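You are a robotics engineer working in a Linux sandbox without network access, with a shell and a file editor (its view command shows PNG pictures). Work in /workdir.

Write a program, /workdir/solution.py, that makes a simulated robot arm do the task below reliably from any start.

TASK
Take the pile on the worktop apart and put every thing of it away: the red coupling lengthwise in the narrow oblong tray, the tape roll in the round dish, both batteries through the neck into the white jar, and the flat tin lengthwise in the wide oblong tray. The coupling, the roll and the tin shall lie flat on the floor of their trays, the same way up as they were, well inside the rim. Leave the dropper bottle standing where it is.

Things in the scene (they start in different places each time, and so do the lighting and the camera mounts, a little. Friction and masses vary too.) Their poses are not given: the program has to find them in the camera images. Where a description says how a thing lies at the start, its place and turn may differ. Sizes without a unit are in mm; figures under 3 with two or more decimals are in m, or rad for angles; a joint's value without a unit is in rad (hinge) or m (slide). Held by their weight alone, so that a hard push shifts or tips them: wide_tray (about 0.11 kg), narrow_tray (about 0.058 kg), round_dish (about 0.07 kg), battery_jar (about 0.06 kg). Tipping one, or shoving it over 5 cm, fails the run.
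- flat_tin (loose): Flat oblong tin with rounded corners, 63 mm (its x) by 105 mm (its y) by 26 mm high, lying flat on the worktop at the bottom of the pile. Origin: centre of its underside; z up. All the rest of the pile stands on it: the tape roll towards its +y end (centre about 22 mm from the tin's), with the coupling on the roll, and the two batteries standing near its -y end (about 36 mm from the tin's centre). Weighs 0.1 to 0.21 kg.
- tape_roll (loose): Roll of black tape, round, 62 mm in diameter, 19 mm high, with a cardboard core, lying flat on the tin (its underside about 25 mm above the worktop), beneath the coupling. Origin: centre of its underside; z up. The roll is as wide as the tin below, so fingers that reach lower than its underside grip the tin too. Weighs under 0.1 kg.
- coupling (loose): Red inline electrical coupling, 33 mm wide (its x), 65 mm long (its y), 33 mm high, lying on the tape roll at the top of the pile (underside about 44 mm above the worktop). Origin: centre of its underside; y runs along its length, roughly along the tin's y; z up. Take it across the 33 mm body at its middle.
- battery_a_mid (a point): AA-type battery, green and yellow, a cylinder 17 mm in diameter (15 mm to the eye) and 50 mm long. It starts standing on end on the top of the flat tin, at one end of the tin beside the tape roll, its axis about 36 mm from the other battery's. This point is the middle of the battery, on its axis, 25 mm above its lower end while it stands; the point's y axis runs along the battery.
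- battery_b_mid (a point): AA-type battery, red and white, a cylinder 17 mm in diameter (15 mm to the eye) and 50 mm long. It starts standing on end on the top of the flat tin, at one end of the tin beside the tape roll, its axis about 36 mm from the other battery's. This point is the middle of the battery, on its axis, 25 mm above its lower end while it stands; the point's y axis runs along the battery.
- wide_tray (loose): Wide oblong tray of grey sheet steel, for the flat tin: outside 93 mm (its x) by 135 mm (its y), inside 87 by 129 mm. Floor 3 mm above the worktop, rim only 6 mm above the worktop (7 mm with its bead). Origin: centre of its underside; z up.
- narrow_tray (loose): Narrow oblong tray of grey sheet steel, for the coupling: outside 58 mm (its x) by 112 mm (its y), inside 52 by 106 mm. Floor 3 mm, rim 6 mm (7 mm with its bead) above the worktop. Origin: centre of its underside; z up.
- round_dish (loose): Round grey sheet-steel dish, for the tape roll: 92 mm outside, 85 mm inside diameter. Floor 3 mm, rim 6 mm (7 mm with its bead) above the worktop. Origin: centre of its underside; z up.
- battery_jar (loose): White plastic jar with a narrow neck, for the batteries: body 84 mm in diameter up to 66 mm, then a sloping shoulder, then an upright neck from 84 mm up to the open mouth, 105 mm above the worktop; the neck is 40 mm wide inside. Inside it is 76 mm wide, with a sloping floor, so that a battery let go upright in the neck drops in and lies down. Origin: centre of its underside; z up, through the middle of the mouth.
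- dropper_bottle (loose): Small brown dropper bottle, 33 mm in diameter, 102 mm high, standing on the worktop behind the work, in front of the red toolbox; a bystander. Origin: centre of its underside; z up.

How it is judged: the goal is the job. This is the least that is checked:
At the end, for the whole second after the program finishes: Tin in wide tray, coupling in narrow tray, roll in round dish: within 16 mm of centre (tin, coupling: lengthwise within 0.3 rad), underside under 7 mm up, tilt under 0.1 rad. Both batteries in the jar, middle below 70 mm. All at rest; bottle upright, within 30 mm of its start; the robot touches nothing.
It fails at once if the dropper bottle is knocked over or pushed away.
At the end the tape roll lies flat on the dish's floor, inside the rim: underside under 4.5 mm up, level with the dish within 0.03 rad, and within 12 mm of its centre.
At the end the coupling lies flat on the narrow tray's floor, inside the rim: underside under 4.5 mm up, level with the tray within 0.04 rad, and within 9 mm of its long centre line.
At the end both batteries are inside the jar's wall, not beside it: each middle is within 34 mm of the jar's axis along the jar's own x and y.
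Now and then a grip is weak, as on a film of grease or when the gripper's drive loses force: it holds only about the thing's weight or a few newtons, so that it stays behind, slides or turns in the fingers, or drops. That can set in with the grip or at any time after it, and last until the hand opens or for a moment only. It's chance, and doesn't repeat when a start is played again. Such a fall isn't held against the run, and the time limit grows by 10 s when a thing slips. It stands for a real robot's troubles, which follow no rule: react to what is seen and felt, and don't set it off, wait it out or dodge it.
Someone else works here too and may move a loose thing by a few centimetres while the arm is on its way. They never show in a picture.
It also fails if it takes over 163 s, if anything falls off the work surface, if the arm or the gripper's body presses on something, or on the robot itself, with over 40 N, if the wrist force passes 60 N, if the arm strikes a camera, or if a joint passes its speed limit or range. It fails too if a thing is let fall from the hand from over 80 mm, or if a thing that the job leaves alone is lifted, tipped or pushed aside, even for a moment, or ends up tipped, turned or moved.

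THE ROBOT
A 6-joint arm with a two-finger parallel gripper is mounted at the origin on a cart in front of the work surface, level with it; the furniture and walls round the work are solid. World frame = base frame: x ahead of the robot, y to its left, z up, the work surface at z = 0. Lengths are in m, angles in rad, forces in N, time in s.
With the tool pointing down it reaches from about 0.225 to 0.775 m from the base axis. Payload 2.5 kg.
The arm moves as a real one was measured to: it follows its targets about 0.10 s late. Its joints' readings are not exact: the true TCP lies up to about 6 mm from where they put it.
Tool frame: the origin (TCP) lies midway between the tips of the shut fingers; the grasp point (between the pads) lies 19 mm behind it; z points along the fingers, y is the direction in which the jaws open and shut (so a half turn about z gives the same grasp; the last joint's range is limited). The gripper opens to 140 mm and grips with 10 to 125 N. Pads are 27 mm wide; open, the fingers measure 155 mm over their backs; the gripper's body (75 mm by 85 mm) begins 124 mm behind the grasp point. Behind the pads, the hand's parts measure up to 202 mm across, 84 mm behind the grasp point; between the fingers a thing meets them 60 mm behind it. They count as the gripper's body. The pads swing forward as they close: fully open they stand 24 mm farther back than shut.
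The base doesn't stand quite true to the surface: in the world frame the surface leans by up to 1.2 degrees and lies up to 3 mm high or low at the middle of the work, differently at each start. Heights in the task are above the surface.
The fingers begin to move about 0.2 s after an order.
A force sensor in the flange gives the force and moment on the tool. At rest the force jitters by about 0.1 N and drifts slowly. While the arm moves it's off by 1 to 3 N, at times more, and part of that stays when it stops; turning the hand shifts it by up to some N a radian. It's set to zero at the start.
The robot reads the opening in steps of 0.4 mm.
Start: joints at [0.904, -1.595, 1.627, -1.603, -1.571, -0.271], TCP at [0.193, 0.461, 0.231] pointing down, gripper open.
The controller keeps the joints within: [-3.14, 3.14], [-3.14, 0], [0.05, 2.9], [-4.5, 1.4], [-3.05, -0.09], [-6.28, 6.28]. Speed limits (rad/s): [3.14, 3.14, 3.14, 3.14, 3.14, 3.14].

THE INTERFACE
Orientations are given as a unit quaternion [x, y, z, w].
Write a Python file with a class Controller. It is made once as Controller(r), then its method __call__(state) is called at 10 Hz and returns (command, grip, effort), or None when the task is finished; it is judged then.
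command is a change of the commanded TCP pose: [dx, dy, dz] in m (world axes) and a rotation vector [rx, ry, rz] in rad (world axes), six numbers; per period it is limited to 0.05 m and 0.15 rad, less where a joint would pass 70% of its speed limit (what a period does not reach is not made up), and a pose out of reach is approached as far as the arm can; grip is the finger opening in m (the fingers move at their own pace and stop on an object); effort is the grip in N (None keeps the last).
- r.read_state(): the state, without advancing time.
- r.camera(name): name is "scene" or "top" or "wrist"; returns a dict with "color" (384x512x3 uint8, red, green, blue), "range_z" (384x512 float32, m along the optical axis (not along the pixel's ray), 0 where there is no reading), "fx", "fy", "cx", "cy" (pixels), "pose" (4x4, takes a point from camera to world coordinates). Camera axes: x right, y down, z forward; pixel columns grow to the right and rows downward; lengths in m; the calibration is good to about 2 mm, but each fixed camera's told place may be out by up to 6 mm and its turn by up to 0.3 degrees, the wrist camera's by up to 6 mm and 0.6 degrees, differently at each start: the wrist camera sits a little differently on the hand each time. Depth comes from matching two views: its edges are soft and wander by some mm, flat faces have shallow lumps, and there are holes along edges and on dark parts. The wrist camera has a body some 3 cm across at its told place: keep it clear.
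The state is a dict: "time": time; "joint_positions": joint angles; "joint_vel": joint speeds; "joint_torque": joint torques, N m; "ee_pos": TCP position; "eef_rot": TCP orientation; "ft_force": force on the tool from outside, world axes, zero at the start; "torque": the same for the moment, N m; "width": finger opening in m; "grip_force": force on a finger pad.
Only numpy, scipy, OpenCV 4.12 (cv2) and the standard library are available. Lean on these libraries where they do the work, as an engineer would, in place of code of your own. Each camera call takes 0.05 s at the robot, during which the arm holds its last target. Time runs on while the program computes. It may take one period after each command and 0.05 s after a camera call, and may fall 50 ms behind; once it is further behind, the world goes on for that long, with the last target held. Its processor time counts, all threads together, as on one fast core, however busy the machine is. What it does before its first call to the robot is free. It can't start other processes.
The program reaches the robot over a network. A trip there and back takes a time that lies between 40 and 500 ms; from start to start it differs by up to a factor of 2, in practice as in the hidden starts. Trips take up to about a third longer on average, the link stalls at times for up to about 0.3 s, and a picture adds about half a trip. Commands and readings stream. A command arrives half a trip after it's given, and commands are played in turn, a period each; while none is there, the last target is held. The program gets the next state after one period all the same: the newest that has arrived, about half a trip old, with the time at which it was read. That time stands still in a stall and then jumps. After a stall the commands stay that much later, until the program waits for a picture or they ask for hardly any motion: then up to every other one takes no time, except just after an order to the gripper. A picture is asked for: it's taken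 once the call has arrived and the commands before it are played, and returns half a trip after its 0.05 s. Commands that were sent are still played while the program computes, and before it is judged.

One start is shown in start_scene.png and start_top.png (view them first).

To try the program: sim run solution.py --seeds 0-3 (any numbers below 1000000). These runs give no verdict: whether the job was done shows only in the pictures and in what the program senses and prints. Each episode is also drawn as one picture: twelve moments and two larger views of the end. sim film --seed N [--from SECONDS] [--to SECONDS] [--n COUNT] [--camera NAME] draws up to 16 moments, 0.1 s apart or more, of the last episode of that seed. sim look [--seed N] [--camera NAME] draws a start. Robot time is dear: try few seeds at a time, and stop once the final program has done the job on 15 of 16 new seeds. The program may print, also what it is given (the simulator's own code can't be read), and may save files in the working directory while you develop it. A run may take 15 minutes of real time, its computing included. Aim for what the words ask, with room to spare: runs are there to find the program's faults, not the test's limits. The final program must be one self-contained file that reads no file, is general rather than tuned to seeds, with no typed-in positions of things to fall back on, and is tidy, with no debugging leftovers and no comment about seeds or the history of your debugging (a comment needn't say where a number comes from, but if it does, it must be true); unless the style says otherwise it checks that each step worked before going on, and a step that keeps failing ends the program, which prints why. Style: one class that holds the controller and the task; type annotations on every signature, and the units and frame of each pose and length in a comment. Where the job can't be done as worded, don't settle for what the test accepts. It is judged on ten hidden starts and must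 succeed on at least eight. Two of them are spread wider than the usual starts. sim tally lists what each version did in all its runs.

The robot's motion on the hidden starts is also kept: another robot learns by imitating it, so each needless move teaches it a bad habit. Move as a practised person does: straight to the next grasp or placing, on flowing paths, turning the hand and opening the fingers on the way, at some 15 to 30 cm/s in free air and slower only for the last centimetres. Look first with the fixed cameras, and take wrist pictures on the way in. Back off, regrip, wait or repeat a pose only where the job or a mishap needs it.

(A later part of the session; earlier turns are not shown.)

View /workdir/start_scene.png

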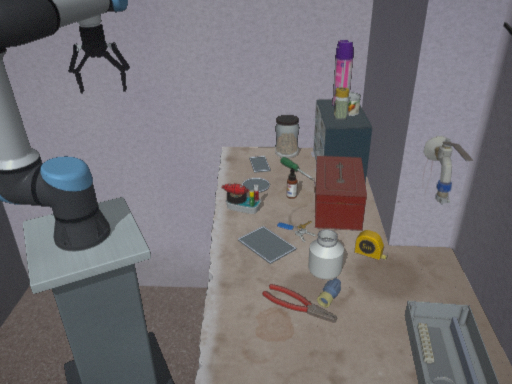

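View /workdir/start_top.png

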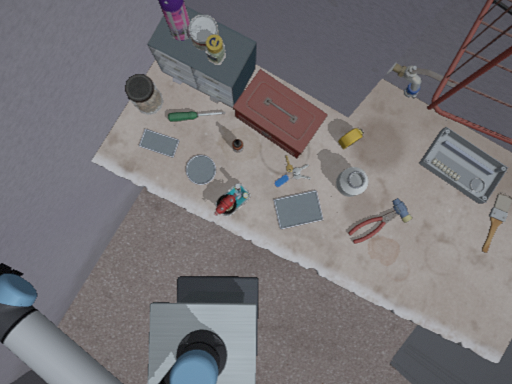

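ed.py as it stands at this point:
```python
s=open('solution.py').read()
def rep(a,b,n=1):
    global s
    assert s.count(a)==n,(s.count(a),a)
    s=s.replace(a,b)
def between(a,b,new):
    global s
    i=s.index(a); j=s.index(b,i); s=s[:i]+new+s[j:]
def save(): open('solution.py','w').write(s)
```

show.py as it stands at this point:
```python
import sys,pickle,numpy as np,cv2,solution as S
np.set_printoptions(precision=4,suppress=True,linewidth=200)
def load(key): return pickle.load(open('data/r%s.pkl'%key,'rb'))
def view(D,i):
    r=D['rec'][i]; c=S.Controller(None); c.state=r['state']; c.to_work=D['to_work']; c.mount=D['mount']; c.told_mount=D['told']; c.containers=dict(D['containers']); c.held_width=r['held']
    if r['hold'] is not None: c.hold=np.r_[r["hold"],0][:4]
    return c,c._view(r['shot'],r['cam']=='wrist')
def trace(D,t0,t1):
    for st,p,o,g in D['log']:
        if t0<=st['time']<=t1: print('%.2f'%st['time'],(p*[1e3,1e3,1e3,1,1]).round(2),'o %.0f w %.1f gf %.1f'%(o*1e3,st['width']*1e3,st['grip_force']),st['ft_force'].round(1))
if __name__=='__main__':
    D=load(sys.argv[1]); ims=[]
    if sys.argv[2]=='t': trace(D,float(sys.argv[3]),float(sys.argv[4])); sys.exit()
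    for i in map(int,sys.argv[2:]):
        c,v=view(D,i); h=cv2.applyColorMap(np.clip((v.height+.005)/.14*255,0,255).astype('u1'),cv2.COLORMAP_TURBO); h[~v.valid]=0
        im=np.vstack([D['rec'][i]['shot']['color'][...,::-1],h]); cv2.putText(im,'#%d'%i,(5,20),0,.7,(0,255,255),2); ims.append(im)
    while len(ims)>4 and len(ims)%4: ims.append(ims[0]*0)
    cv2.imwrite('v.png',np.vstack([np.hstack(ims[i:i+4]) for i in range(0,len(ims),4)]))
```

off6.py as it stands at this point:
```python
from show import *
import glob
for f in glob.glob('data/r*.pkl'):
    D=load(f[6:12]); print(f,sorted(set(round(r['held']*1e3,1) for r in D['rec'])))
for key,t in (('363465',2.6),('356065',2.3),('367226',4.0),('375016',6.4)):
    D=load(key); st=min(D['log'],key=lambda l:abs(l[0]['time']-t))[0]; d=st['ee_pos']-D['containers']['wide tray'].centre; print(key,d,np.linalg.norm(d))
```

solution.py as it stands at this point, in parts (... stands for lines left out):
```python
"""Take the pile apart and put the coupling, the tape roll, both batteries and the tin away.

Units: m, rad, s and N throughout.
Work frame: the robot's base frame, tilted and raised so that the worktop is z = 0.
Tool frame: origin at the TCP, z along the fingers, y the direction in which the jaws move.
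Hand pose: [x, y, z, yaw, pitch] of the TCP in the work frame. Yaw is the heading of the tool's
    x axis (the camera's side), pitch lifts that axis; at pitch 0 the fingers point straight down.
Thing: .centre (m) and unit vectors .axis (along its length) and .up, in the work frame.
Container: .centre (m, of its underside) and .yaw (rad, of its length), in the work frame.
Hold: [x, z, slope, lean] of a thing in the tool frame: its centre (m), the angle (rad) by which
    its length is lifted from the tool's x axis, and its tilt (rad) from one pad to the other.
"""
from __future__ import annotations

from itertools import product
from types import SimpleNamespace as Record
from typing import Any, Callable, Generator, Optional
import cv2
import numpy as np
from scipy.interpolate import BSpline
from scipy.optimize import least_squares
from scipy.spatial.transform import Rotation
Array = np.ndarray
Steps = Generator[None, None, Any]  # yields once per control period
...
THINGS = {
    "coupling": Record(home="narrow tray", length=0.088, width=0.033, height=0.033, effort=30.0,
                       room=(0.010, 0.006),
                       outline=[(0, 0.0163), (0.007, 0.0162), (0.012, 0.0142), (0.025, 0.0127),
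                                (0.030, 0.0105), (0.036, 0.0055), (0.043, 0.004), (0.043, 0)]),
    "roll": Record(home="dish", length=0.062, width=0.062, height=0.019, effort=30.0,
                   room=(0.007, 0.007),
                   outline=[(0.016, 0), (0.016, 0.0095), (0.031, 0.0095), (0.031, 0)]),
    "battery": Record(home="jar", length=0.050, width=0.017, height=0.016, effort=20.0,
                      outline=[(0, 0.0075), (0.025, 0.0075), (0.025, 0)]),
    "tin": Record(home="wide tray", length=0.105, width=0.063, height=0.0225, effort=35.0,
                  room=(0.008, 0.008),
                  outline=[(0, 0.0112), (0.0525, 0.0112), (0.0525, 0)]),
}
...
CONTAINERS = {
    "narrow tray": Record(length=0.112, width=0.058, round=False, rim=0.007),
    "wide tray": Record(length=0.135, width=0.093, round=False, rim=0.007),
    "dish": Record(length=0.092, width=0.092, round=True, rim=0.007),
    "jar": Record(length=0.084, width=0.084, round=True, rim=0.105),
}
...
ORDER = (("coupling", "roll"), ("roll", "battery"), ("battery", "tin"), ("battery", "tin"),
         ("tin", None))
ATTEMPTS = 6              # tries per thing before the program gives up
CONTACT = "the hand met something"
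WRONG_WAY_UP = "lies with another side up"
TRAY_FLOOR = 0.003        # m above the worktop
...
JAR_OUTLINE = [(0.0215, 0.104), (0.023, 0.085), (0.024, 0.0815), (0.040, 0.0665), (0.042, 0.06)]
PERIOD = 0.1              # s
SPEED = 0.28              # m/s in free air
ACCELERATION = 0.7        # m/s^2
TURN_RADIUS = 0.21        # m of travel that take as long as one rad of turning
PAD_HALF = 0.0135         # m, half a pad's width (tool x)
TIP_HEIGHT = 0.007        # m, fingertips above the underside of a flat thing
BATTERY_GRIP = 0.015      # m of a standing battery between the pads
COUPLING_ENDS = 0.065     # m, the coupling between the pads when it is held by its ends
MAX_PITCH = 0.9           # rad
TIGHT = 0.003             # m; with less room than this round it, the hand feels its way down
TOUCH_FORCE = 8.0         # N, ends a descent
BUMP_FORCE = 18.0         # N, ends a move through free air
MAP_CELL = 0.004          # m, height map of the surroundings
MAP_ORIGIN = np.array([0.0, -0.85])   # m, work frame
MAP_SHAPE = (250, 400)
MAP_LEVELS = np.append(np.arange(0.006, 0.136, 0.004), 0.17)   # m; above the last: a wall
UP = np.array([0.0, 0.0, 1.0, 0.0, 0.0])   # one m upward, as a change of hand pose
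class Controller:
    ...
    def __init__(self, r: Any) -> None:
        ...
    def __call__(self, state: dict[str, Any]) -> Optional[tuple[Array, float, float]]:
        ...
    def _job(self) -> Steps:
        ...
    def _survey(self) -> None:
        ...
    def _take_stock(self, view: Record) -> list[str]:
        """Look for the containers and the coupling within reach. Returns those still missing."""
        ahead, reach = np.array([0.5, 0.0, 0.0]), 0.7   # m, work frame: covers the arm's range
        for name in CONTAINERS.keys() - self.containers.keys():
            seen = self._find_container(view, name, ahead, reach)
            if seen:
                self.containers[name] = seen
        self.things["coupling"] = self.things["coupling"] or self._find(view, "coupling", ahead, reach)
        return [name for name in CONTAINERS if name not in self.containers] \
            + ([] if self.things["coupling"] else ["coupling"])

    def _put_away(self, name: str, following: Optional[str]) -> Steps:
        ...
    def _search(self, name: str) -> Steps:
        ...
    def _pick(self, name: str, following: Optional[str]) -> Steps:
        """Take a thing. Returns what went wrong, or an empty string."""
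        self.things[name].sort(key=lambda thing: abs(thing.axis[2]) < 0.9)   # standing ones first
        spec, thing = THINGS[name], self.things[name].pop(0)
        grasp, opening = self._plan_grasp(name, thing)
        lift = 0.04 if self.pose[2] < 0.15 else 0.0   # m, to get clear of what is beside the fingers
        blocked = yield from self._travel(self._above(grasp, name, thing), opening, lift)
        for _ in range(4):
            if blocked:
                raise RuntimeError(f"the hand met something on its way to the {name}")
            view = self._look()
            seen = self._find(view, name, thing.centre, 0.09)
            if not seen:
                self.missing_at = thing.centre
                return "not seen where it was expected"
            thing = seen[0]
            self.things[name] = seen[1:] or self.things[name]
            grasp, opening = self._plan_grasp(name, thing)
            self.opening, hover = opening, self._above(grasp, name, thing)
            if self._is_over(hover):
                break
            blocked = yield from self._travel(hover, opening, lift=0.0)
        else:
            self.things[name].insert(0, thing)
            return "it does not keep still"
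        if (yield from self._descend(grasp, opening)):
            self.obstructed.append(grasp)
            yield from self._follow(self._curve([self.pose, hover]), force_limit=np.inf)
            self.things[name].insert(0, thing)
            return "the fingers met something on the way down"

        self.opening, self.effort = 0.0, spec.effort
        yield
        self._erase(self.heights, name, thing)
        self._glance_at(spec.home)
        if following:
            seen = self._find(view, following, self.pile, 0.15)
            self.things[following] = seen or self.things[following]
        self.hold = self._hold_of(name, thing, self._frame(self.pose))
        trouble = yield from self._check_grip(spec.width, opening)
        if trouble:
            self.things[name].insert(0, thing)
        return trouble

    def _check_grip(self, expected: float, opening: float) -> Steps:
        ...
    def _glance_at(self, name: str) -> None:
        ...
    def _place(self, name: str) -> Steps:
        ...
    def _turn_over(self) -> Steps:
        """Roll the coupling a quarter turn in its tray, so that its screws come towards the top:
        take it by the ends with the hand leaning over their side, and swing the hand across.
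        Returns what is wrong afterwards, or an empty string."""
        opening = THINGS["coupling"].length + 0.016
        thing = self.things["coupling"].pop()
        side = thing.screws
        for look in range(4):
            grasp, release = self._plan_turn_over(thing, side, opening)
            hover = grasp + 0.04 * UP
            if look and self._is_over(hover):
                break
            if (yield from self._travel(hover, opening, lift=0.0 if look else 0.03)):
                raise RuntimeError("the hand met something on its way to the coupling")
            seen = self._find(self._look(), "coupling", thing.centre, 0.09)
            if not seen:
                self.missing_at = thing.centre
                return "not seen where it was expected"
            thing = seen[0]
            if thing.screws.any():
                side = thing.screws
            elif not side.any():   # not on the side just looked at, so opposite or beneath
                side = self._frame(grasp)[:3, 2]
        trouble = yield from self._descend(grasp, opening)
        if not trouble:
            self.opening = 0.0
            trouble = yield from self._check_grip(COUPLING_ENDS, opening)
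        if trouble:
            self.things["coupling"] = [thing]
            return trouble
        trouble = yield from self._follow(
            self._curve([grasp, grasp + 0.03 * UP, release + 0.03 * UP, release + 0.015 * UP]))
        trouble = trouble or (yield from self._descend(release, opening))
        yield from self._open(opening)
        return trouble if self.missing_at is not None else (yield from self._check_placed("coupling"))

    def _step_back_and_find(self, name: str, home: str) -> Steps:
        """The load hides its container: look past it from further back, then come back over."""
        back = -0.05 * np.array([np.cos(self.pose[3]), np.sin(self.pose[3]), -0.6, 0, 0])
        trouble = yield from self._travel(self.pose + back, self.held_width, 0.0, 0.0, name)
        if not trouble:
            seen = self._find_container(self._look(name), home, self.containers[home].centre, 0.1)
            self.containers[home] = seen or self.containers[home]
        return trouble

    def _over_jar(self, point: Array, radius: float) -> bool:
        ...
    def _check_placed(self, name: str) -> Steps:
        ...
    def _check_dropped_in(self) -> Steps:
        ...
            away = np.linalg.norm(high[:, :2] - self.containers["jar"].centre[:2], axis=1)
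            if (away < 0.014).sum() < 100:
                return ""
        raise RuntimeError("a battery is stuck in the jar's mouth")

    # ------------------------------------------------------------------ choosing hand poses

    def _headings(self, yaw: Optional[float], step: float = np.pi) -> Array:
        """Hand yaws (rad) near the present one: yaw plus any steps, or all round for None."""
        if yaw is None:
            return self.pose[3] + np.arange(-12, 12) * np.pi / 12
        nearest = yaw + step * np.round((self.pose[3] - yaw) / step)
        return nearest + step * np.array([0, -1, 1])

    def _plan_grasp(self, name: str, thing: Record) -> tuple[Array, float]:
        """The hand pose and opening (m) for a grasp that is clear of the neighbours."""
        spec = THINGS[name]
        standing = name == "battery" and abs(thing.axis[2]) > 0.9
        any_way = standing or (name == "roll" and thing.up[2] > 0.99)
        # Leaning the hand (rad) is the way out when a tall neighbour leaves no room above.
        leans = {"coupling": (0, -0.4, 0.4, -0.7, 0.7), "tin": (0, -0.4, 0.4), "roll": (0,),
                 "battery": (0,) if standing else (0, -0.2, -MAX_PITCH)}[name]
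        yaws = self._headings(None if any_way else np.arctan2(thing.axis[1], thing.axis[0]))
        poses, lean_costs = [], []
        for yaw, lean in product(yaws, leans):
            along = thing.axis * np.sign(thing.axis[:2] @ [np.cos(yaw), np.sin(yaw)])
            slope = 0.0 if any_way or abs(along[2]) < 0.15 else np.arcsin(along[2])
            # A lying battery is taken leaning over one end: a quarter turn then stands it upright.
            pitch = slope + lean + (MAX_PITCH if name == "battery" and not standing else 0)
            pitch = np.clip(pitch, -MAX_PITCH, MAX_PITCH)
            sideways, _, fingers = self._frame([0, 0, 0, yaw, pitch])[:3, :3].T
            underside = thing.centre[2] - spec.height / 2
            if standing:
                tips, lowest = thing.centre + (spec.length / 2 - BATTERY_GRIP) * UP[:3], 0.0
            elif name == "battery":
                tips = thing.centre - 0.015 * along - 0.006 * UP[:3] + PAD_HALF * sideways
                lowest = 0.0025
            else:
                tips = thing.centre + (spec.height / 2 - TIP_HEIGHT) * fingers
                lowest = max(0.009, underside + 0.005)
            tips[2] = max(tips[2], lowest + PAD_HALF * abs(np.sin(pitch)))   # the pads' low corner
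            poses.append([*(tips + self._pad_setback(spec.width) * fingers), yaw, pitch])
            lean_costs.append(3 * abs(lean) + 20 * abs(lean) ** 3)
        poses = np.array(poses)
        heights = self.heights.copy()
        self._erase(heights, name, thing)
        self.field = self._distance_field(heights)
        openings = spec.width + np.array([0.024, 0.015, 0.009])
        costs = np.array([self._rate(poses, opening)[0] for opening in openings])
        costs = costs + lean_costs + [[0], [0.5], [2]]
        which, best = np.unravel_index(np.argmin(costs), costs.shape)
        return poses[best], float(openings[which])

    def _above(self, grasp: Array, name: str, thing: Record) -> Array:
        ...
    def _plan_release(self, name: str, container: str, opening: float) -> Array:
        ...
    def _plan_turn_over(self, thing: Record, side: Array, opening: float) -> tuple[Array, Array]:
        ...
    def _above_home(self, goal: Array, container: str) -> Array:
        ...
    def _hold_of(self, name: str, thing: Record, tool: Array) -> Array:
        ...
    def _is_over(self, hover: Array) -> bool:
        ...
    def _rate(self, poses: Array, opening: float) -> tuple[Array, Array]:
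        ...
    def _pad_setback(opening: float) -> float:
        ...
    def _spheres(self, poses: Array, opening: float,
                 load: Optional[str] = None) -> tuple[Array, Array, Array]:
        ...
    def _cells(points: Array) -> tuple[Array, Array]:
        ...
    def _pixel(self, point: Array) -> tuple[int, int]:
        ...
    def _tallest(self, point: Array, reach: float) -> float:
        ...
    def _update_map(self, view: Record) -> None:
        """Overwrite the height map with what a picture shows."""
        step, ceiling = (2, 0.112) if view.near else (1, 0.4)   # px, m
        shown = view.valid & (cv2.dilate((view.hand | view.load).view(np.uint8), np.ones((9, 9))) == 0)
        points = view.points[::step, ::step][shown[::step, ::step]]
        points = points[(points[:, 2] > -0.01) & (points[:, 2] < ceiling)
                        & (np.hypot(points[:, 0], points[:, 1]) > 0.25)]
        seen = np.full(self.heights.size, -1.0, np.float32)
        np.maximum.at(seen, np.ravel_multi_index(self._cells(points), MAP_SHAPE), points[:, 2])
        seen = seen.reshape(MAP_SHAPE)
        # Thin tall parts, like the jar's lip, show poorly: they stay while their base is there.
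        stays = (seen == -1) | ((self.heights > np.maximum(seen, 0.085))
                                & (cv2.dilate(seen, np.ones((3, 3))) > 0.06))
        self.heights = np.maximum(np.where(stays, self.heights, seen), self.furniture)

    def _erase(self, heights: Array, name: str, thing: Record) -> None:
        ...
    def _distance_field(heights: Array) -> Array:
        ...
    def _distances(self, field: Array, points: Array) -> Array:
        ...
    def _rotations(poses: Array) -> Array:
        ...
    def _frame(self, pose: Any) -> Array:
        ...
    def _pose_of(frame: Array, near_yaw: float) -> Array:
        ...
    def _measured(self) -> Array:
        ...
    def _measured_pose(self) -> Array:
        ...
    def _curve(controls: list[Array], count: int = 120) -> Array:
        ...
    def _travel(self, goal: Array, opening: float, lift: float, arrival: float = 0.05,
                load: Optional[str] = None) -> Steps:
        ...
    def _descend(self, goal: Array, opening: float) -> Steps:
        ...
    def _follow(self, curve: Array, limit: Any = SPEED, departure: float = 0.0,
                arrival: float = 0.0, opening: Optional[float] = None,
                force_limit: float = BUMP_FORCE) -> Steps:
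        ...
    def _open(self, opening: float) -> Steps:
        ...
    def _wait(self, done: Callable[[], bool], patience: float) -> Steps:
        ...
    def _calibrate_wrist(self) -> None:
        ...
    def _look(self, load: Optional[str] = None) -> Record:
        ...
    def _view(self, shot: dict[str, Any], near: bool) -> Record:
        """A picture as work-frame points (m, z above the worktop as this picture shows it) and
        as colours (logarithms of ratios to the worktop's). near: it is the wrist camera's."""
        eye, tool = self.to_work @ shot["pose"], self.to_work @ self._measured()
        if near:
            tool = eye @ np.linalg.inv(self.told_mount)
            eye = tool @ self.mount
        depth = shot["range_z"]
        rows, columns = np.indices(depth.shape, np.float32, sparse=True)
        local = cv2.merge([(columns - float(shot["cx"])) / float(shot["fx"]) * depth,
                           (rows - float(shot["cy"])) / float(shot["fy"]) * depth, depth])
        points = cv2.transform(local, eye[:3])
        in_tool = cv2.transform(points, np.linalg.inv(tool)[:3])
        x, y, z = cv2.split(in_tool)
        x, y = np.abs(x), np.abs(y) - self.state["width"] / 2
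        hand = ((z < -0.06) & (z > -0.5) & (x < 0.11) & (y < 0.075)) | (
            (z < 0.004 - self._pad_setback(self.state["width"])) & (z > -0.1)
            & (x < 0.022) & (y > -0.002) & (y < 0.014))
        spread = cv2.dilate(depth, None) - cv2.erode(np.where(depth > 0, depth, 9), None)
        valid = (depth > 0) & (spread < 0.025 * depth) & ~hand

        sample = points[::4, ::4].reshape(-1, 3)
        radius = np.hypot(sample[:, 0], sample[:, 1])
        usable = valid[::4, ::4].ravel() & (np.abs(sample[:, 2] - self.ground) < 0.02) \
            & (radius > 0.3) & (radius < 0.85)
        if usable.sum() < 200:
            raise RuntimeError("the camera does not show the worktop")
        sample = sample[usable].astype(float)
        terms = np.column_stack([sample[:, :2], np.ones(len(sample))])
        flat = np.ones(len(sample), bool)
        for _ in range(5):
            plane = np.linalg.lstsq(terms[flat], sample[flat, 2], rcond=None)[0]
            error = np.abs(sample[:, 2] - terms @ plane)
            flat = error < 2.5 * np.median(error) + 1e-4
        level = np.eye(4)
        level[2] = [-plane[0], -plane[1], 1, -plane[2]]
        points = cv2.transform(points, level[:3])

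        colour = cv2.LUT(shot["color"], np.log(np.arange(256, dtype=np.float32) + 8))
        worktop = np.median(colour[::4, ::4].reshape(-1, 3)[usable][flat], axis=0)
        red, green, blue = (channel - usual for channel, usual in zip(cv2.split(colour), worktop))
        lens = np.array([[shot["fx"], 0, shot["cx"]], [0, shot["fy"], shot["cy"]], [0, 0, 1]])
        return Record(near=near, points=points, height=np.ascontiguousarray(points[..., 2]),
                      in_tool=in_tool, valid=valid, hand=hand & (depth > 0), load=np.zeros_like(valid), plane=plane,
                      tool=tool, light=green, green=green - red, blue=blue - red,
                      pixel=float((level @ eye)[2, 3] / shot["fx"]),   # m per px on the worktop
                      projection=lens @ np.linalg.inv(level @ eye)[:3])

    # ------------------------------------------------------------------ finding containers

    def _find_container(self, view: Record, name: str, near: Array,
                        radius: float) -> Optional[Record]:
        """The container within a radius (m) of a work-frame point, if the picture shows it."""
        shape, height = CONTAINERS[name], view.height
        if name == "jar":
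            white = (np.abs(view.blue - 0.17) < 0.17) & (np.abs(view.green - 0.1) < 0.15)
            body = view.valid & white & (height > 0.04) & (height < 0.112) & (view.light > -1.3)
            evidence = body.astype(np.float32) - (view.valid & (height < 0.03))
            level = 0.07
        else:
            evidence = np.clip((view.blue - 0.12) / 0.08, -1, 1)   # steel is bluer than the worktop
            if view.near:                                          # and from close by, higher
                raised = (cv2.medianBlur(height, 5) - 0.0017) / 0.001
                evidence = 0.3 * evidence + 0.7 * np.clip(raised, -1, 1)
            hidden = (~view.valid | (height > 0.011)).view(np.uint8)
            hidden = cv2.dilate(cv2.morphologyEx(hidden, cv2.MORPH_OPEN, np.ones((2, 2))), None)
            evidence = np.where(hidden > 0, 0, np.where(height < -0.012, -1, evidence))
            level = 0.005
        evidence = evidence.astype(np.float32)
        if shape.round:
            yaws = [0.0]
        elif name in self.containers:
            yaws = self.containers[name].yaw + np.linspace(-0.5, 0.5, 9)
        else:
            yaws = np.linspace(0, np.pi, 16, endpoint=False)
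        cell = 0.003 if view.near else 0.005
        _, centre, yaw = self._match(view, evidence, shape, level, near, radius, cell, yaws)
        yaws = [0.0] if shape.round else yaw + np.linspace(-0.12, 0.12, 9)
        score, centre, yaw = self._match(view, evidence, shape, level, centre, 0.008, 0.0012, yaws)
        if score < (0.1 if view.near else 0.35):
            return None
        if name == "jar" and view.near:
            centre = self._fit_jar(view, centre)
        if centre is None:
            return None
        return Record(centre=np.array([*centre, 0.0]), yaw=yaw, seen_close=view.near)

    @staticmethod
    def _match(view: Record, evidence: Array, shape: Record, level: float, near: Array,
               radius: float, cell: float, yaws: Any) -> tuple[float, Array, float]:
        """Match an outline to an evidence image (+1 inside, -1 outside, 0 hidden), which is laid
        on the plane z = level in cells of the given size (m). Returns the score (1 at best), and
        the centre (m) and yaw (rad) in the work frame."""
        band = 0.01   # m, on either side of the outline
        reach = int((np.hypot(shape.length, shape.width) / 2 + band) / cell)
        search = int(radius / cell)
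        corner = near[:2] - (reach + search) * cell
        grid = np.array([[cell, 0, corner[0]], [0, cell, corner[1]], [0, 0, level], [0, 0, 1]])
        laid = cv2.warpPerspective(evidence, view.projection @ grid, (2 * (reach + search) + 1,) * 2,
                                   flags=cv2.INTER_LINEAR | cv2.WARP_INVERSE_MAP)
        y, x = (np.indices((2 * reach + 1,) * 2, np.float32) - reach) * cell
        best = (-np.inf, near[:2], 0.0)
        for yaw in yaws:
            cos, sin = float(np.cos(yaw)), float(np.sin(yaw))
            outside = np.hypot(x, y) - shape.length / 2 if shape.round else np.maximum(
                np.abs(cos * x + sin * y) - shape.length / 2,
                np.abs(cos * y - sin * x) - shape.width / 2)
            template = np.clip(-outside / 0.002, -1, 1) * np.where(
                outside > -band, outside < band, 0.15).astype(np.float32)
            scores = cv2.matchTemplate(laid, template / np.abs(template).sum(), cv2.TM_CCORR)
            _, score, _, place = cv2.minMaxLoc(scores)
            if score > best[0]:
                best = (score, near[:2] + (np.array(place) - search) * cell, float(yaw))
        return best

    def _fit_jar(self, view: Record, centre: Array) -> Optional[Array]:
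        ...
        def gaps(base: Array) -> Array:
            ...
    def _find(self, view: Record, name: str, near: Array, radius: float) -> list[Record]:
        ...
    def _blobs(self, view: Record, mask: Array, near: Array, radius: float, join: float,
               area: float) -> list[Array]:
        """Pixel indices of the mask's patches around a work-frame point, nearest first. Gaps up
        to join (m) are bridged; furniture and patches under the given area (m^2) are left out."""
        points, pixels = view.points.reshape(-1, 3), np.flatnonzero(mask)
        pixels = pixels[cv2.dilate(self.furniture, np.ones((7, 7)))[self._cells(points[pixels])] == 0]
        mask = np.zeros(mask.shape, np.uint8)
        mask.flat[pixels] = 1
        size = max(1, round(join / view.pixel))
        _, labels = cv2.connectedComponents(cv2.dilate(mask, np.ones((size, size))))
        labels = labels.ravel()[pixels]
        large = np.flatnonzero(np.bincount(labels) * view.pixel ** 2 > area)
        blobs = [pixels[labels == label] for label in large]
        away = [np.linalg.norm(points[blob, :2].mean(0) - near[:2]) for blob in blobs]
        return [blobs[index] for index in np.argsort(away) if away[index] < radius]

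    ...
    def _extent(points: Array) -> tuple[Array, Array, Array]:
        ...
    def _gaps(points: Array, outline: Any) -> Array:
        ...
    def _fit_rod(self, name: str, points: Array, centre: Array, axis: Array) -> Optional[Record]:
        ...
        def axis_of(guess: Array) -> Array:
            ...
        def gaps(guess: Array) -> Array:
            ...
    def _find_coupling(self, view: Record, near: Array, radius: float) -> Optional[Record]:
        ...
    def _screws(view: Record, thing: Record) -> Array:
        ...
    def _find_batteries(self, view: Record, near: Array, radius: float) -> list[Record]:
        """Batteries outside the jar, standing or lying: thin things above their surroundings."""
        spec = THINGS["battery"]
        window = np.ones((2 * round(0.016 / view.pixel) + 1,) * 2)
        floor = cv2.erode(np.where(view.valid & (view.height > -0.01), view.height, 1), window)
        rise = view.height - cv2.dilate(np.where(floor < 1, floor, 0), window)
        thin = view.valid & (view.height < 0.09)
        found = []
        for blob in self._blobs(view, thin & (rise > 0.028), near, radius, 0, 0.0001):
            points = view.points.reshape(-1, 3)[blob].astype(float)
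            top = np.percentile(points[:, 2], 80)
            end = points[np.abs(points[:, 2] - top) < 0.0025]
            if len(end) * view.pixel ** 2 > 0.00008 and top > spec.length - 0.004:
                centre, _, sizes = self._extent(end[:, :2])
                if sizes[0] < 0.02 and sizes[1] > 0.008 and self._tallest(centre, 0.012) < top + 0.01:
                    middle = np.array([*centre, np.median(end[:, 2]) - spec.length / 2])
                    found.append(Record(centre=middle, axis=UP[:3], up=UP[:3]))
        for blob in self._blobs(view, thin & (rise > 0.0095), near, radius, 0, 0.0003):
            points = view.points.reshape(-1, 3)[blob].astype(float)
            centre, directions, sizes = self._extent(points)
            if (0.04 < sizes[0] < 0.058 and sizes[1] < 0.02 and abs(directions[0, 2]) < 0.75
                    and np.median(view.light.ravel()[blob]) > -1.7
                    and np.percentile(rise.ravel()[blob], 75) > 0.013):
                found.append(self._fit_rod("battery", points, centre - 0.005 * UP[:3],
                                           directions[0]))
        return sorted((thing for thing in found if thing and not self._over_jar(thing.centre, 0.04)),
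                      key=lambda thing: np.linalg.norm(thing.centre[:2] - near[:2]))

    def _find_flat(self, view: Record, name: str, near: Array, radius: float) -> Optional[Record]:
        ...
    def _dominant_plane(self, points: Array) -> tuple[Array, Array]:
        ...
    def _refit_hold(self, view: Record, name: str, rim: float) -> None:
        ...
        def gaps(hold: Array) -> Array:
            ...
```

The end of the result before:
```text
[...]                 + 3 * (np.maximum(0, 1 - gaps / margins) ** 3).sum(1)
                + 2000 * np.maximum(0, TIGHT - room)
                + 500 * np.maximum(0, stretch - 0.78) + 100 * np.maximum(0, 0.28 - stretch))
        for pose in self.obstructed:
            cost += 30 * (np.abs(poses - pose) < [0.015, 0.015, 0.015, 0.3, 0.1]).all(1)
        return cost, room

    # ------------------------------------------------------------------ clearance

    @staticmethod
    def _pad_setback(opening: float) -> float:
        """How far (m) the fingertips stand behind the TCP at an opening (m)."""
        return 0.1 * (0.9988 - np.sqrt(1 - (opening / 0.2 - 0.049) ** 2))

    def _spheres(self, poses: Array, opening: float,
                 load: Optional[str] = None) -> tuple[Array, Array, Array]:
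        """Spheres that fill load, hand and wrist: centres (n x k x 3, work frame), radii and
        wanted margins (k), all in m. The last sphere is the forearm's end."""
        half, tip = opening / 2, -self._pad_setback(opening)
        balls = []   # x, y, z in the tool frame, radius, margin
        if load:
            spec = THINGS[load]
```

```bash
cd /workdir; python3 - <<'E'
from ed import *
rep('''        self.things["coupling"] = self.things["coupling"] or self._find(view, "coupling", ahead, reach)
        return [name for name in CONTAINERS if name not in self.containers] \\
            + ([] if self.things["coupling"] else ["coupling"])
''','''        if not self.things["coupling"]:
            self.things["coupling"] = self._find(view, "coupling", ahead, reach)
        missing = [name for name in CONTAINERS if name not in self.containers]
        return missing if self.things["coupling"] else missing + ["coupling"]
''')
rep("   # m, to get clear of what is beside the fingers","   # m, to clear what is beside the fingers")
rep('''        return trouble if self.missing_at is not None else (yield from self._check_placed("coupling"))
''','''        if self.missing_at is not None:
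            return trouble
        return (yield from self._check_placed("coupling"))
''')
rep('''        shown = view.valid & (cv2.dilate((view.hand | view.load).view(np.uint8), np.ones((9, 9))) == 0)
        points = view.points[::step, ::step][shown[::step, ::step]]
''','''        moving = cv2.dilate((view.hand | view.load).view(np.uint8), np.ones((9, 9))) > 0
        points = view.points[::step, ::step][(view.valid & ~moving)[::step, ::step]]
''')
between("        return Record(near=near, points=points","    # ------------------------------------------------------------------ finding containers",'''        return Record(
            near=near, plane=plane, tool=tool, points=points, in_tool=in_tool,
            height=np.ascontiguousarray(points[..., 2]),
            valid=valid, hand=hand & (depth > 0), load=np.zeros_like(valid),
            light=green, green=green - red, blue=blue - red,
            pixel=float((level @ eye)[2, 3] / shot["fx"]),        # m per px on the worktop
            projection=lens @ np.linalg.inv(level @ eye)[:3])     # work frame -> px

''')
rep('''        laid = cv2.warpPerspective(evidence, view.projection @ grid, (2 * (reach + search) + 1,) * 2,
''','''        size = 2 * (reach + search) + 1
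        laid = cv2.warpPerspective(evidence, view.projection @ grid, (size, size),
''')
rep('''        pixels = pixels[cv2.dilate(self.furniture, np.ones((7, 7)))[self._cells(points[pixels])] == 0]
''','''        free = cv2.dilate(self.furniture, np.ones((7, 7))) == 0
        pixels = pixels[free[self._cells(points[pixels])]]
''')
rep('''                if sizes[0] < 0.02 and sizes[1] > 0.008 and self._tallest(centre, 0.012) < top + 0.01:
''','''                topmost = self._tallest(centre, 0.012) < top + 0.01   # not a bottle's shoulder
                if sizes[0] < 0.02 and sizes[1] > 0.008 and topmost:
''')
rep('''        return sorted((thing for thing in found if thing and not self._over_jar(thing.centre, 0.04)),
                      key=lambda thing: np.linalg.norm(thing.centre[:2] - near[:2]))
''','''        found = [thing for thing in found if thing and not self._over_jar(thing.centre, 0.04)]
        return sorted(found, key=lambda thing: np.linalg.norm(thing.centre[:2] - near[:2]))
''')
between("    def _headings(","    def _plan_grasp(",'''    def _headings(self, yaw: Optional[float]) -> Array:
        """Hand yaws (rad) near the present one: yaw give or take half turns; for None, any."""
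        if yaw is None:
            return self.pose[3] + np.arange(-12, 12) * np.pi / 12
        return yaw + np.pi * (np.round((self.pose[3] - yaw) / np.pi) + np.array([0, -1, 1]))

''')
rep("look past it from further back, then come back over.","look past it from further back and higher up.")
rep("Thing: .centre (m) and unit vectors .axis (along its length) and .up, in the work frame.","Thing: .centre (m) and unit vectors .axis (along its length) and .up, in the work frame; the\n    coupling also has .screws, the direction in which its screw heads face.")
save()
E
awk 'length>100{print FILENAME": "FNR": "length}' solution.py
cat > off10.py <<'E'
from show import *
import glob,collections
for key in [f[6:12] for f in sorted(glob.glob('data/r*.pkl'))]:
    D=load(key); c0,v=view(D,1); c0._update_map(v); fur=np.where(c0.heights>.115,c0.heights,0); H=c0.heights
    seen=collections.defaultdict(list)
    for i,r in enumerate(D['rec']):
        if r['cam']!='wrist' or i==0 or r['held']: continue
        c,v=view(D,i); c.furniture=fur; c.heights=H; c._update_map(v); H=c.heights
        for n in S.THINGS:
            for t in c._find(v,n,np.array([.5,0,0]),1.):
                for e in seen[n]:
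                    if np.linalg.norm(e[0]-t.centre)<.015: e[1].append(i); break
                else: seen[n].append((t.centre,[i]))
    print(key,' | '.join(n[:3]+' '+' '.join('%s:%d'%((p*1e3).astype(int).tolist(),len(l)) for p,l in e) for n,e in seen.items()).replace(', ',','))
E
python3 off10.py; sed -n '560,$p' solution.py | sed -n '1,330p'
```

```text
330107 cou [459,-31,60]:1 [471,-412,19]:1 | rol [463,-28,34]:2 [343,-291,11]:3 | bat [503,17,50]:7 [521,-11,50]:3 [436,-47,46]:1 [319,-448,5]:1 [510,-93,7]:2 | tin [481,-18,11]:6 [627,188,14]:1
344961 cou [508,0,60]:1 [455,-136,16]:2 [337,-385,19]:4 | rol [507,1,34]:2 | bat [447,-11,50]:2 [464,-44,50]:2
345858 cou [629,205,59]:1 [541,47,19]:3 [552,-399,19]:2 [555,-416,19]:1 | rol [631,200,34]:2 | bat [620,142,50]:3 [656,146,50]:2 [634,129,16]:1
349025 cou [458,-279,60]:3 [564,-91,18]:4 | rol [455,-285,34]:4 [335,-394,11]:5 | bat [465,-344,50]:6 [429,-338,50]:5 [454,-305,47]:1 [442,-214,7]:3 | tin [451,-307,11]:6 [448,-73,14]:1
356065 cou [513,-435,60]:1 [554,125,19]:1 | rol [509,-432,34]:2 [399,-321,11]:2 | bat [475,-383,50]:3 [452,-413,50]:3 | tin [492,-417,11]:3 [456,-97,14]:1
357332 cou [531,-140,59]:1 [421,-439,19]:1 | rol [530,-139,34]:2 [400,-189,11]:1 | bat [504,-81,50]:5 [540,-77,50]:3 [537,-169,45]:1 [726,-22,8]:1 [600,-56,7]:3 [588,129,10]:10 | tin [525,-113,11]:5
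359231 cou [615,122,60]:1 [559,-80,19]:3 | rol [619,116,34]:2 [409,-218,11]:1 | bat [612,56,50]:3 [647,64,50]:4 [729,-23,9]:1 [304,-609,5]:1 | tin [621,95,11]:3 [452,-475,14]:9
360443 cou [374,-311,60]:1 [542,-416,19]:6 | rol [378,-315,34]:2 [516,-1,11]:3 | bat [437,-320,50]:4 [347,-300,46]:1 [374,-335,37]:1 [421,-353,50]:3 [485,-327,7]:3 [374,-459,4]:1 [415,-590,60]:1 | tin [408,-318,11]:5 [617,212,14]:1
363465 cou [540,-107,59]:1 [327,-294,19]:1 | rol [540,-111,34]:2 [498,-432,11]:1 | bat [531,-130,47]:1 [507,-161,50]:3 [545,-172,50]:3 [728,-21,8]:1 | tin [533,-133,11]:3 [572,36,14]:1
367226 cou [431,-325,60]:1 [604,221,19]:1 | rol [428,-330,34]:2 [411,-161,11]:2 | bat [382,-365,50]:4 [412,-385,50]:3 [374,-462,5]:2 | tin [416,-346,11]:3 [557,-418,14]:1
370642 cou [491,-365,60]:1 [415,-139,19]:1 | rol [486,-370,34]:2 [457,-518,11]:3 | bat [475,-375,49]:1 [428,-383,50]:3 [449,-413,50]:3 | tin [467,-378,11]:3 [581,183,14]:1
373338 cou [455,-120,60]:1 [503,-476,19]:2 | rol [453,-116,34]:2 [594,9,11]:2 | bat [449,-57,50]:6 [415,-70,50]:3 | tin [446,-97,11]:5
375016 cou [496,-132,60]:1 [546,50,19]:3 | rol [497,-131,34]:2 [360,-315,11]:3 | bat [555,-103,50]:3 [468,-133,46]:1 [561,-140,50]:3 [342,-463,5]:1 [716,92,21]:1 | tin [520,-129,11]:3 [599,168,14]:1
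386397 cou [398,-270,60]:3 [505,50,19]:1 | rol [402,-273,34]:4 [560,-92,11]:1 | bat [448,-313,50]:6 [416,-332,50]:5 [383,-232,39]:1 [377,-497,5]:1 | tin [412,-293,11]:3 [533,-475,14]:1
390340 cou [550,189,60]:1 [442,-320,19]:1 | rol [552,188,34]:2 [442,-482,11]:1 | bat [592,140,50]:3 [612,172,50]:3 [546,103,8]:3 | tin [572,175,11]:6 [535,-96,14]:1
398432 cou [385,-318,59]:1 [449,-184,16]:2 [514,103,19]:1 | rol [391,-319,34]:1 | bat [426,-368,50]:1 [390,-381,50]:1
400329 cou [560,-107,60]:1 [384,-306,19]:3 | rol [564,-107,34]:2 [593,188,11]:1 | bat [606,-65,50]:3 [535,-121,46]:1 [623,-96,50]:4 | tin [584,-99,11]:3 [456,-34,14]:1
        half, tip = opening / 2, -self._pad_setback(opening)
        balls = []   # x, y, z in the tool frame, radius, margin
        if load:
            spec = THINGS[load]
            radius = spec.height / 2
            along = np.linspace(-1, 1, 5) * (spec.length / 2 - radius)
            across = np.linspace(-1, 1, 3) * (spec.width / 2 - radius)
            balls += [(self.hold[0] + a * np.cos(self.hold[2]), y,
                       self.hold[1] - a * np.sin(self.hold[2]), radius, 0.01)
                      for a, y in product(along, across)]
        for side in (-1, 1):
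            balls += [(x, side * (half + 0.004), tip - z, 0.0045, 0.01)
                      for x, z in product((-0.009, 0.009), (0.0045, 0.02, 0.036, 0.052))]
            balls += [(0, side * (half + 0.004), tip - 0.0045, 0.0045, 0.01),
                      (0, side * (half + 0.014), tip - 0.078, 0.018, 0.02),
                      (0, side * (half / 2 + 0.031), -0.120, 0.019, 0.02),
                      (0, side * (half / 2 + 0.008), -0.115, 0.016, 0.02),
                      (0, side * 0.046, -0.155, 0.02, 0.02)]
        balls += [(0, 0, -0.185, 0.048, 0.025), (0, 0, -0.24, 0.048, 0.025),
                  (*self.mount[:3, 3], 0.022, 0.025), (0, 0, -0.343, 0.06, 0.025)]
        balls = np.array(balls)
        turns = self._rotations(poses)
        centres = poses[:, None, :3] + balls[:, :3] @ turns.transpose(0, 2, 1)
        # The arm's two wrist offsets: 0.0997 m across the tool's axis, 0.1333 m along the elbow's.
        wrist = centres[:, -1]
        azimuth = np.arctan2(wrist[:, 1], wrist[:, 0]) \
            - np.arcsin(0.1333 / np.maximum(np.hypot(wrist[:, 0], wrist[:, 1]), 0.14))
        elbow_axis = np.stack([-np.sin(azimuth), np.cos(azimuth), 0 * azimuth], 1)
        inward = np.cross(elbow_axis, turns[:, :, 2])
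        second = wrist + 0.0997 * inward / np.linalg.norm(inward, axis=1, keepdims=True)
        links = np.stack([second, second - 0.1333 * elbow_axis], 1)
        return (np.concatenate([centres, links], 1), np.append(balls[:, 3], [0.06, 0.06]),
                np.append(balls[:, 4], [0.025, 0.025]))

    @staticmethod
    def _cells(points: Array) -> tuple[Array, Array]:
        """Height-map indices of work-frame points (m), held within the map."""
        cells = ((points[..., :2] - MAP_ORIGIN) / MAP_CELL).astype(int)
        return (np.clip(cells[..., 0], 0, MAP_SHAPE[0] - 1),
                np.clip(cells[..., 1], 0, MAP_SHAPE[1] - 1))

    def _pixel(self, point: Array) -> tuple[int, int]:
        """Where OpenCV draws a work-frame point (m) in the height map."""
        i, j = self._cells(point)
        return int(j), int(i)

    def _tallest(self, point: Array, reach: float) -> float:
        """The map's greatest height (m) in the square that reaches (m) round a work-frame point."""
        (i, j), cells = self._cells(point), round(reach / MAP_CELL)
        return float(self.heights[max(i - cells, 0):i + cells + 1,
                                  max(j - cells, 0):j + cells + 1].max())

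    def _update_map(self, view: Record) -> None:
        """Overwrite the height map with what a picture shows."""
        step, ceiling = (2, 0.112) if view.near else (1, 0.4)   # px, m
        moving = cv2.dilate((view.hand | view.load).view(np.uint8), np.ones((9, 9))) > 0
        points = view.points[::step, ::step][(view.valid & ~moving)[::step, ::step]]
        points = points[(points[:, 2] > -0.01) & (points[:, 2] < ceiling)
                        & (np.hypot(points[:, 0], points[:, 1]) > 0.25)]
        seen = np.full(self.heights.size, -1.0, np.float32)
        np.maximum.at(seen, np.ravel_multi_index(self._cells(points), MAP_SHAPE), points[:, 2])
        seen = seen.reshape(MAP_SHAPE)
        # Thin tall parts, like the jar's lip, show poorly: they stay while their base is there.
        stays = (seen == -1) | ((self.heights > np.maximum(seen, 0.085))
                                & (cv2.dilate(seen, np.ones((3, 3))) > 0.06))
        self.heights = np.maximum(np.where(stays, self.heights, seen), self.furniture)

    def _erase(self, heights: Array, name: str, thing: Record) -> None:
        """Take a thing out of a height map (m)."""
        spec = THINGS[name]
        rise = spec.length * abs(thing.axis[2]) + spec.height * np.hypot(*thing.axis[:2])
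        reach = thing.axis[:2] * (spec.length - spec.width) / 2
        ends = [self._pixel(thing.centre[:2] + side * reach) for side in (-1, 1)]
        margin = 0.024 if name == "tin" else 0.012   # m; the tin's corners need more
        mask = cv2.line(np.zeros(MAP_SHAPE, np.uint8), *ends, 1,
                        round((spec.width + margin) / MAP_CELL))
        mask = (mask > 0) & (heights < thing.centre[2] + rise / 2 + 0.008)
        heights[mask] = np.minimum(heights[mask], thing.centre[2] - rise / 2)

    @staticmethod
    def _distance_field(heights: Array) -> Array:
        """For each map level and cell, the level distance (m) to anything higher."""
        return np.stack([cv2.distanceTransform((heights <= level).view(np.uint8), cv2.DIST_L2, 3)
                         for level in MAP_LEVELS.astype(np.float32)]) * np.float32(MAP_CELL)

    def _distances(self, field: Array, points: Array) -> Array:
        """Distance (m) from work-frame points (n x k x 3) to the nearest obstacle; within one,
        minus their depth in it, counted up to two levels."""
        i, j = self._cells(points)
        tops = np.concatenate([MAP_LEVELS[:-2] + 0.002, [MAP_LEVELS[-1], np.inf]])
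        above = np.maximum(0, points[..., 2] - tops[:, None, None])
        squares = np.minimum(field[:, i, j], 1) ** 2 + above ** 2
        return np.sqrt(squares.min(0)) - 0.004 * np.minimum(2, (squares == 0).sum(0))

    # ------------------------------------------------------------------ motion

    @staticmethod
    def _rotations(poses: Array) -> Array:
        """Tool-to-work rotation matrices (n x 3 x 3) of hand poses (n x 5)."""
        angles = np.stack([poses[:, 3], -poses[:, 4], np.full(len(poses), np.pi)], 1)
        return Rotation.from_euler("ZYX", angles).as_matrix()

    def _frame(self, pose: Any) -> Array:
        """A hand pose as a 4x4 matrix, tool frame -> work frame."""
        frame = np.eye(4)
        frame[:3, :3] = self._rotations(np.array([pose], float))[0]
        frame[:3, 3] = pose[:3]
        return frame

    @staticmethod
    def _pose_of(frame: Array, near_yaw: float) -> Array:
        """The hand pose of a tool frame (4x4), with the yaw (rad) nearest to the one given."""
        yaw = np.arctan2(frame[1, 0], frame[0, 0])
        yaw += 2 * np.pi * np.round((near_yaw - yaw) / (2 * np.pi))
        return np.array([*frame[:3, 3], yaw, np.arcsin(frame[2, 0])])

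    def _measured(self) -> Array:
        """The tool frame -> world frame matrix (4x4) that the robot reads."""
        frame = np.eye(4)
        frame[:3, :3] = Rotation.from_quat(self.state["eef_rot"]).as_matrix()
        frame[:3, 3] = self.state["ee_pos"]
        return frame

    def _measured_pose(self) -> Array:
        """The hand pose that the robot reads, z counted like that of the commanded one."""
        return self._pose_of(self.to_work @ self._measured(), self.pose[3]) - self.ground * UP

    @staticmethod
    def _curve(controls: list[Array], count: int = 120) -> Array:
        """Hand poses (count x 5) along the B-spline that the given hand poses steer."""
        degree = min(3, len(controls) - 1)
        knots = np.pad(np.linspace(0, 1, len(controls) - degree + 1), degree, "edge")
        return BSpline(knots, np.array(controls), degree)(np.linspace(0, 1, count))

    def _travel(self, goal: Array, opening: float, lift: float, arrival: float = 0.05,
                load: Optional[str] = None) -> Steps:
        """Move to a hand pose on the shortest arc that is clear, rising by at least lift (m)
        first and arriving at the given speed (m/s). An empty hand takes the opening (m) on the
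        way. Returns what went wrong, or an empty string."""
        start, field = self.pose.copy(), self._distance_field(self.heights)
        span = np.linalg.norm(goal[:2] - start[:2])
        sideways = np.array([start[1] - goal[1], goal[0] - start[0], 0, 0, 0]) / max(span, 0.2)
        plans = []
        for rise, fall, bow in product((0, 0.03, 0.06, 0.1, 0.15), (0, 0.03, 0.06, 0.1, 0.15),
                                       (0, -0.05, 0.05)):
            first = start + (lift + rise) * UP
            last = goal + (fall + min(0.02, span / 5)) * UP
            plans.append([start, (start + first) / 2, first,
                          0.7 * first + 0.3 * last + bow * sideways,
                          0.25 * first + 0.75 * last + bow * sideways, last, goal])
        lengths = np.linalg.norm(np.diff(np.array(plans)[..., :3], axis=1), axis=2).sum(1)
        best, best_cost = plans[0], np.inf
        for index in np.argsort(lengths):
            if lengths[index] >= best_cost:
                break
            poses = self._curve(plans[index], 30)
            # Close to either end the hand may be as near to things as the grasp or release needs.
            leeway = np.minimum(np.linalg.norm(poses[:, :2] - start[:2], axis=1),
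                                np.linalg.norm(poses[:, :2] - goal[:2], axis=1) + 0.03)
            centres, radii, _ = self._spheres(poses, opening, load)
            margin = np.minimum(0.022, leeway / 2 - 0.004)[:, None]
            shortfall = np.maximum(0, margin + radii - self._distances(field, centres))
            cost = lengths[index] + 30 * shortfall[leeway > 0.004].max(initial=0)
            if cost < best_cost:
                best, best_cost = plans[index], cost
        return (yield from self._follow(self._curve(best), arrival=arrival,
                                        opening=None if load else opening))

    def _descend(self, goal: Array, opening: float) -> Steps:
        """Go down to the hand pose last planned for an opening (m): straight and slow at the end,
        slower still where it is tight. Returns what stopped it early, or an empty string."""
        over = np.array([*goal[:2], self.pose[2], *goal[3:]])
        curve = self._curve([self.pose, 0.87 * over + 0.13 * goal, 0.55 * over + 0.45 * goal, goal])
        room = self._rate(curve, opening)[1]
        if room[-1] < -2 * TIGHT:
            raise RuntimeError("there is no room for the hand to go down")
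        limit = np.minimum(0.02 + 4 * (curve[:, 2] - goal[2]),
                           np.clip(0.012 + 10 * (room - TIGHT), 0.012, 0.13))   # m/s
        return (yield from self._follow(curve, limit, 0.05, force_limit=TOUCH_FORCE))

    def _follow(self, curve: Array, limit: Any = SPEED, departure: float = 0.0,
                arrival: float = 0.0, opening: Optional[float] = None,
                force_limit: float = BUMP_FORCE) -> Steps:
        """Run along hand poses (n x 5) within speed limits (m/s), watching force (N) and grip.
        Returns what stopped it early, or an empty string."""
        steps = np.diff(curve, axis=0) * [1, 1, 1, TURN_RADIUS, TURN_RADIUS]
        lengths = np.maximum(np.linalg.norm(steps, axis=1), 1e-9)
        path = np.concatenate([[0], np.cumsum(lengths)])
        bend = np.linalg.norm(np.diff(steps / lengths[:, None], axis=0), axis=1) / lengths[1:]
        limit = limit * (1 - 0.4 * np.abs(curve[:, 4]))   # a leaning hand needs faster wrist joints
        speed = np.minimum(limit, np.sqrt(1.5 * ACCELERATION / np.pad(bend + 1e-6, 1, "edge")))
        speed[0], speed[-1] = min(departure, speed[0]), arrival
        reachable = speed ** 2 + 2 * ACCELERATION * np.abs(path[:, None] - path)
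        speed = np.sqrt(reachable.min(1))
        times = np.concatenate([[0], np.cumsum(2 * lengths / (speed[1:] + speed[:-1]))])
        rest = self.state["ft_force"].copy()   # N, follows the sensor's slow drift
        for time in np.linspace(0, times[-1], int(np.ceil(times[-1] / PERIOD)) + 1)[1:]:
            before = self.pose
            self.pose = np.array([np.interp(time, times, column) for column in curve.T])
            if opening is not None and np.interp(time, times, path) > min(0.03, path[-1] / 2):
                self.opening = opening
            yield
            force = self.state["ft_force"] - rest
            rest += 0.1 * force
            if np.linalg.norm(force) > force_limit:
                self.pose = self._measured_pose()
                return CONTACT
            if self.held_width and self.state["width"] < self.held_width - 0.005:
                self.missing_at = self._measured_pose()[:3]
                self.opening, self.held_width = self.held_width + 0.024, 0.0
                stride = self.pose - before
                for share in (0.65, 0.3):
                    self.pose = self.pose + share * stride * [1, 1, stride[2] > 0, 1, 1]
                    yield
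                return "slipped out of the fingers"
        return ""

    def _open(self, opening: float) -> Steps:
        """Open the fingers (m) with the arm at rest. Should the robot have cut a command short,
        carry on from where it really stands."""
        self.opening, self.held_width = opening, 0.0
        yield from self._wait(lambda: self.state["width"] > opening - 0.004, 1.5)
        at_rest = np.abs(self.state["joint_vel"]).max() < 0.01
        if at_rest and np.linalg.norm((self._measured_pose() - self.pose)[:3]) > 0.003:
            self.pose, self.sent = self._measured_pose(), self._measured()

    def _wait(self, done: Callable[[], bool], patience: float) -> Steps:
        """Keep still until a condition holds, for at most the given time (s)."""
        deadline = self.state["time"] + patience
        while not done() and self.state["time"] < deadline:
            yield

    # ------------------------------------------------------------------ pictures

    def _calibrate_wrist(self) -> None:
        """Correct the wrist camera's mount by where it shows the open fingers' tips."""
        shot = self.robot.camera("wrist")
        self.told_mount = np.linalg.inv(self._measured()) @ shot["pose"]
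        self.mount = self.told_mount.copy()
        grey, depth = shot["color"].mean(2), shot["range_z"]
        close = cv2.dilate(((depth > 0) & (depth < 0.215)).view(np.uint8), np.ones((7, 7)))
        rows, columns = np.nonzero((close > 0) & (grey < 45))
        corners = []   # px, the corner of each pad's tip that is nearest to the camera
        for side in (-1, 1):
            mine = side * (columns - shot["cx"]) > 0
            if not mine.any():
                return
            corner = np.argmin(2 * rows[mine] + side * columns[mine])
            v, u = rows[mine][corner], columns[mine][corner]
            across = grey[v + 4:v + 14, u - 5:u + 6].mean(0)[::-side]
            down = grey[v - 5:v + 6, u + 4 * side - 1:u + 4 * side + 2].mean(1)[::-1]
            dark = [np.clip((p[-1] - p) / max(p[-1] - p[0], 1), 0, 1).sum() for p in (across, down)]
            corners.append([u + side * (5.5 - dark[0]), v + 5.5 - dark[1]])
        rays = np.column_stack([(np.array(corners) - [shot["cx"], shot["cy"]])
                                / [shot["fx"], shot["fy"]], np.ones(2)])
        opening = self.state["width"]
        seen = rays.mean(0) * opening / np.linalg.norm(rays[1] - rays[0])   # m, camera frame
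        true = np.array([PAD_HALF, 0, -self._pad_setback(opening)])        # m, tool frame
        error = true - self.mount[:3, :3] @ seen - self.mount[:3, 3]
        if np.abs(error).max() < 0.012:
            self.mount[:3, 3] += error

    def _look(self, load: Optional[str] = None) -> Record:
        """Take a wrist picture, and take the worktop's height and the obstacles from it."""
        shot = self.robot.camera("wrist")
        self.state = self.robot.read_state()
        view = self._view(shot, True)
        if load:
            offset = view.in_tool - np.float32([self.hold[0], 0, self.hold[1]])
            view.load = view.valid & (np.abs(offset[..., 1]) < self.held_width / 2 + 0.005) \
                & (np.hypot(offset[..., 0], offset[..., 2]) < THINGS[load].length / 2 + 0.025)
        ground = float(view.plane @ [*view.tool[:2, 3], 1])
        self.pose = self.pose + (self.ground - ground) * UP
        self.ground = ground
        self._update_map(view)
        return view

    def _view(self, shot: dict[str, Any], near: bool) -> Record:
        """A picture as work-frame points (m, z above the worktop as this picture shows it) and
        as colours (logarithms of ratios to the worktop's). near: it is the wrist camera's."""
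        eye, tool = self.to_work @ shot["pose"], self.to_work @ self._measured()
        if near:
            tool = eye @ np.linalg.inv(self.told_mount)
            eye = tool @ self.mount
        depth = shot["range_z"]
        rows, columns = np.indices(depth.shape, np.float32, sparse=True)
        local = cv2.merge([(columns - float(shot["cx"])) / float(shot["fx"]) * depth,
                           (rows - float(shot["cy"])) / float(shot["fy"]) * depth, depth])
        points = cv2.transform(local, eye[:3])
        in_tool = cv2.transform(points, np.linalg.inv(tool)[:3])
        x, y, z = cv2.split(in_tool)
        x, y = np.abs(x), np.abs(y) - self.state["width"] / 2
        hand = ((z < -0.06) & (z > -0.5) & (x < 0.11) & (y < 0.075)) | (
            (z < 0.004 - self._pad_setback(self.state["width"])) & (z > -0.1)
            & (x < 0.022) & (y > -0.002) & (y < 0.014))
        spread = cv2.dilate(depth, None) - cv2.erode(np.where(depth > 0, depth, 9), None)
        valid = (depth > 0) & (spread < 0.025 * depth) & ~hand

        sample = points[::4, ::4].reshape(-1, 3)
        radius = np.hypot(sample[:, 0], sample[:, 1])
        usable = valid[::4, ::4].ravel() & (np.abs(sample[:, 2] - self.ground) < 0.02) \
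            & (radius > 0.3) & (radius < 0.85)
        if usable.sum() < 200:
            raise RuntimeError("the camera does not show the worktop")
        sample = sample[usable].astype(float)
        terms = np.column_stack([sample[:, :2], np.ones(len(sample))])
        flat = np.ones(len(sample), bool)
        for _ in range(5):
            plane = np.linalg.lstsq(terms[flat], sample[flat, 2], rcond=None)[0]
            error = np.abs(sample[:, 2] - terms @ plane)
            flat = error < 2.5 * np.median(error) + 1e-4
        level = np.eye(4)
        level[2] = [-plane[0], -plane[1], 1, -plane[2]]
        points = cv2.transform(points, level[:3])

        colour = cv2.LUT(shot["color"], np.log(np.arange(256, dtype=np.float32) + 8))
        worktop = np.median(colour[::4, ::4].reshape(-1, 3)[usable][flat], axis=0)
        red, green, blue = (channel - usual for channel, usual in zip(cv2.split(colour), worktop))
        lens = np.array([[shot["fx"], 0, shot["cx"]], [0, shot["fy"], shot["cy"]], [0, 0, 1]])
        return Record(
            near=near, plane=plane, tool=tool, points=points, in_tool=in_tool,
            height=np.ascontiguousarray(points[..., 2]),
            valid=valid, hand=hand & (depth > 0), load=np.zeros_like(valid),
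            light=green, green=green - red, blue=blue - red,
            pixel=float((level @ eye)[2, 3] / shot["fx"]),        # m per px on the worktop
            projection=lens @ np.linalg.inv(level @ eye)[:3])     # work frame -> px

    # ------------------------------------------------------------------ finding containers

    def _find_container(self, view: Record, name: str, near: Array,
```

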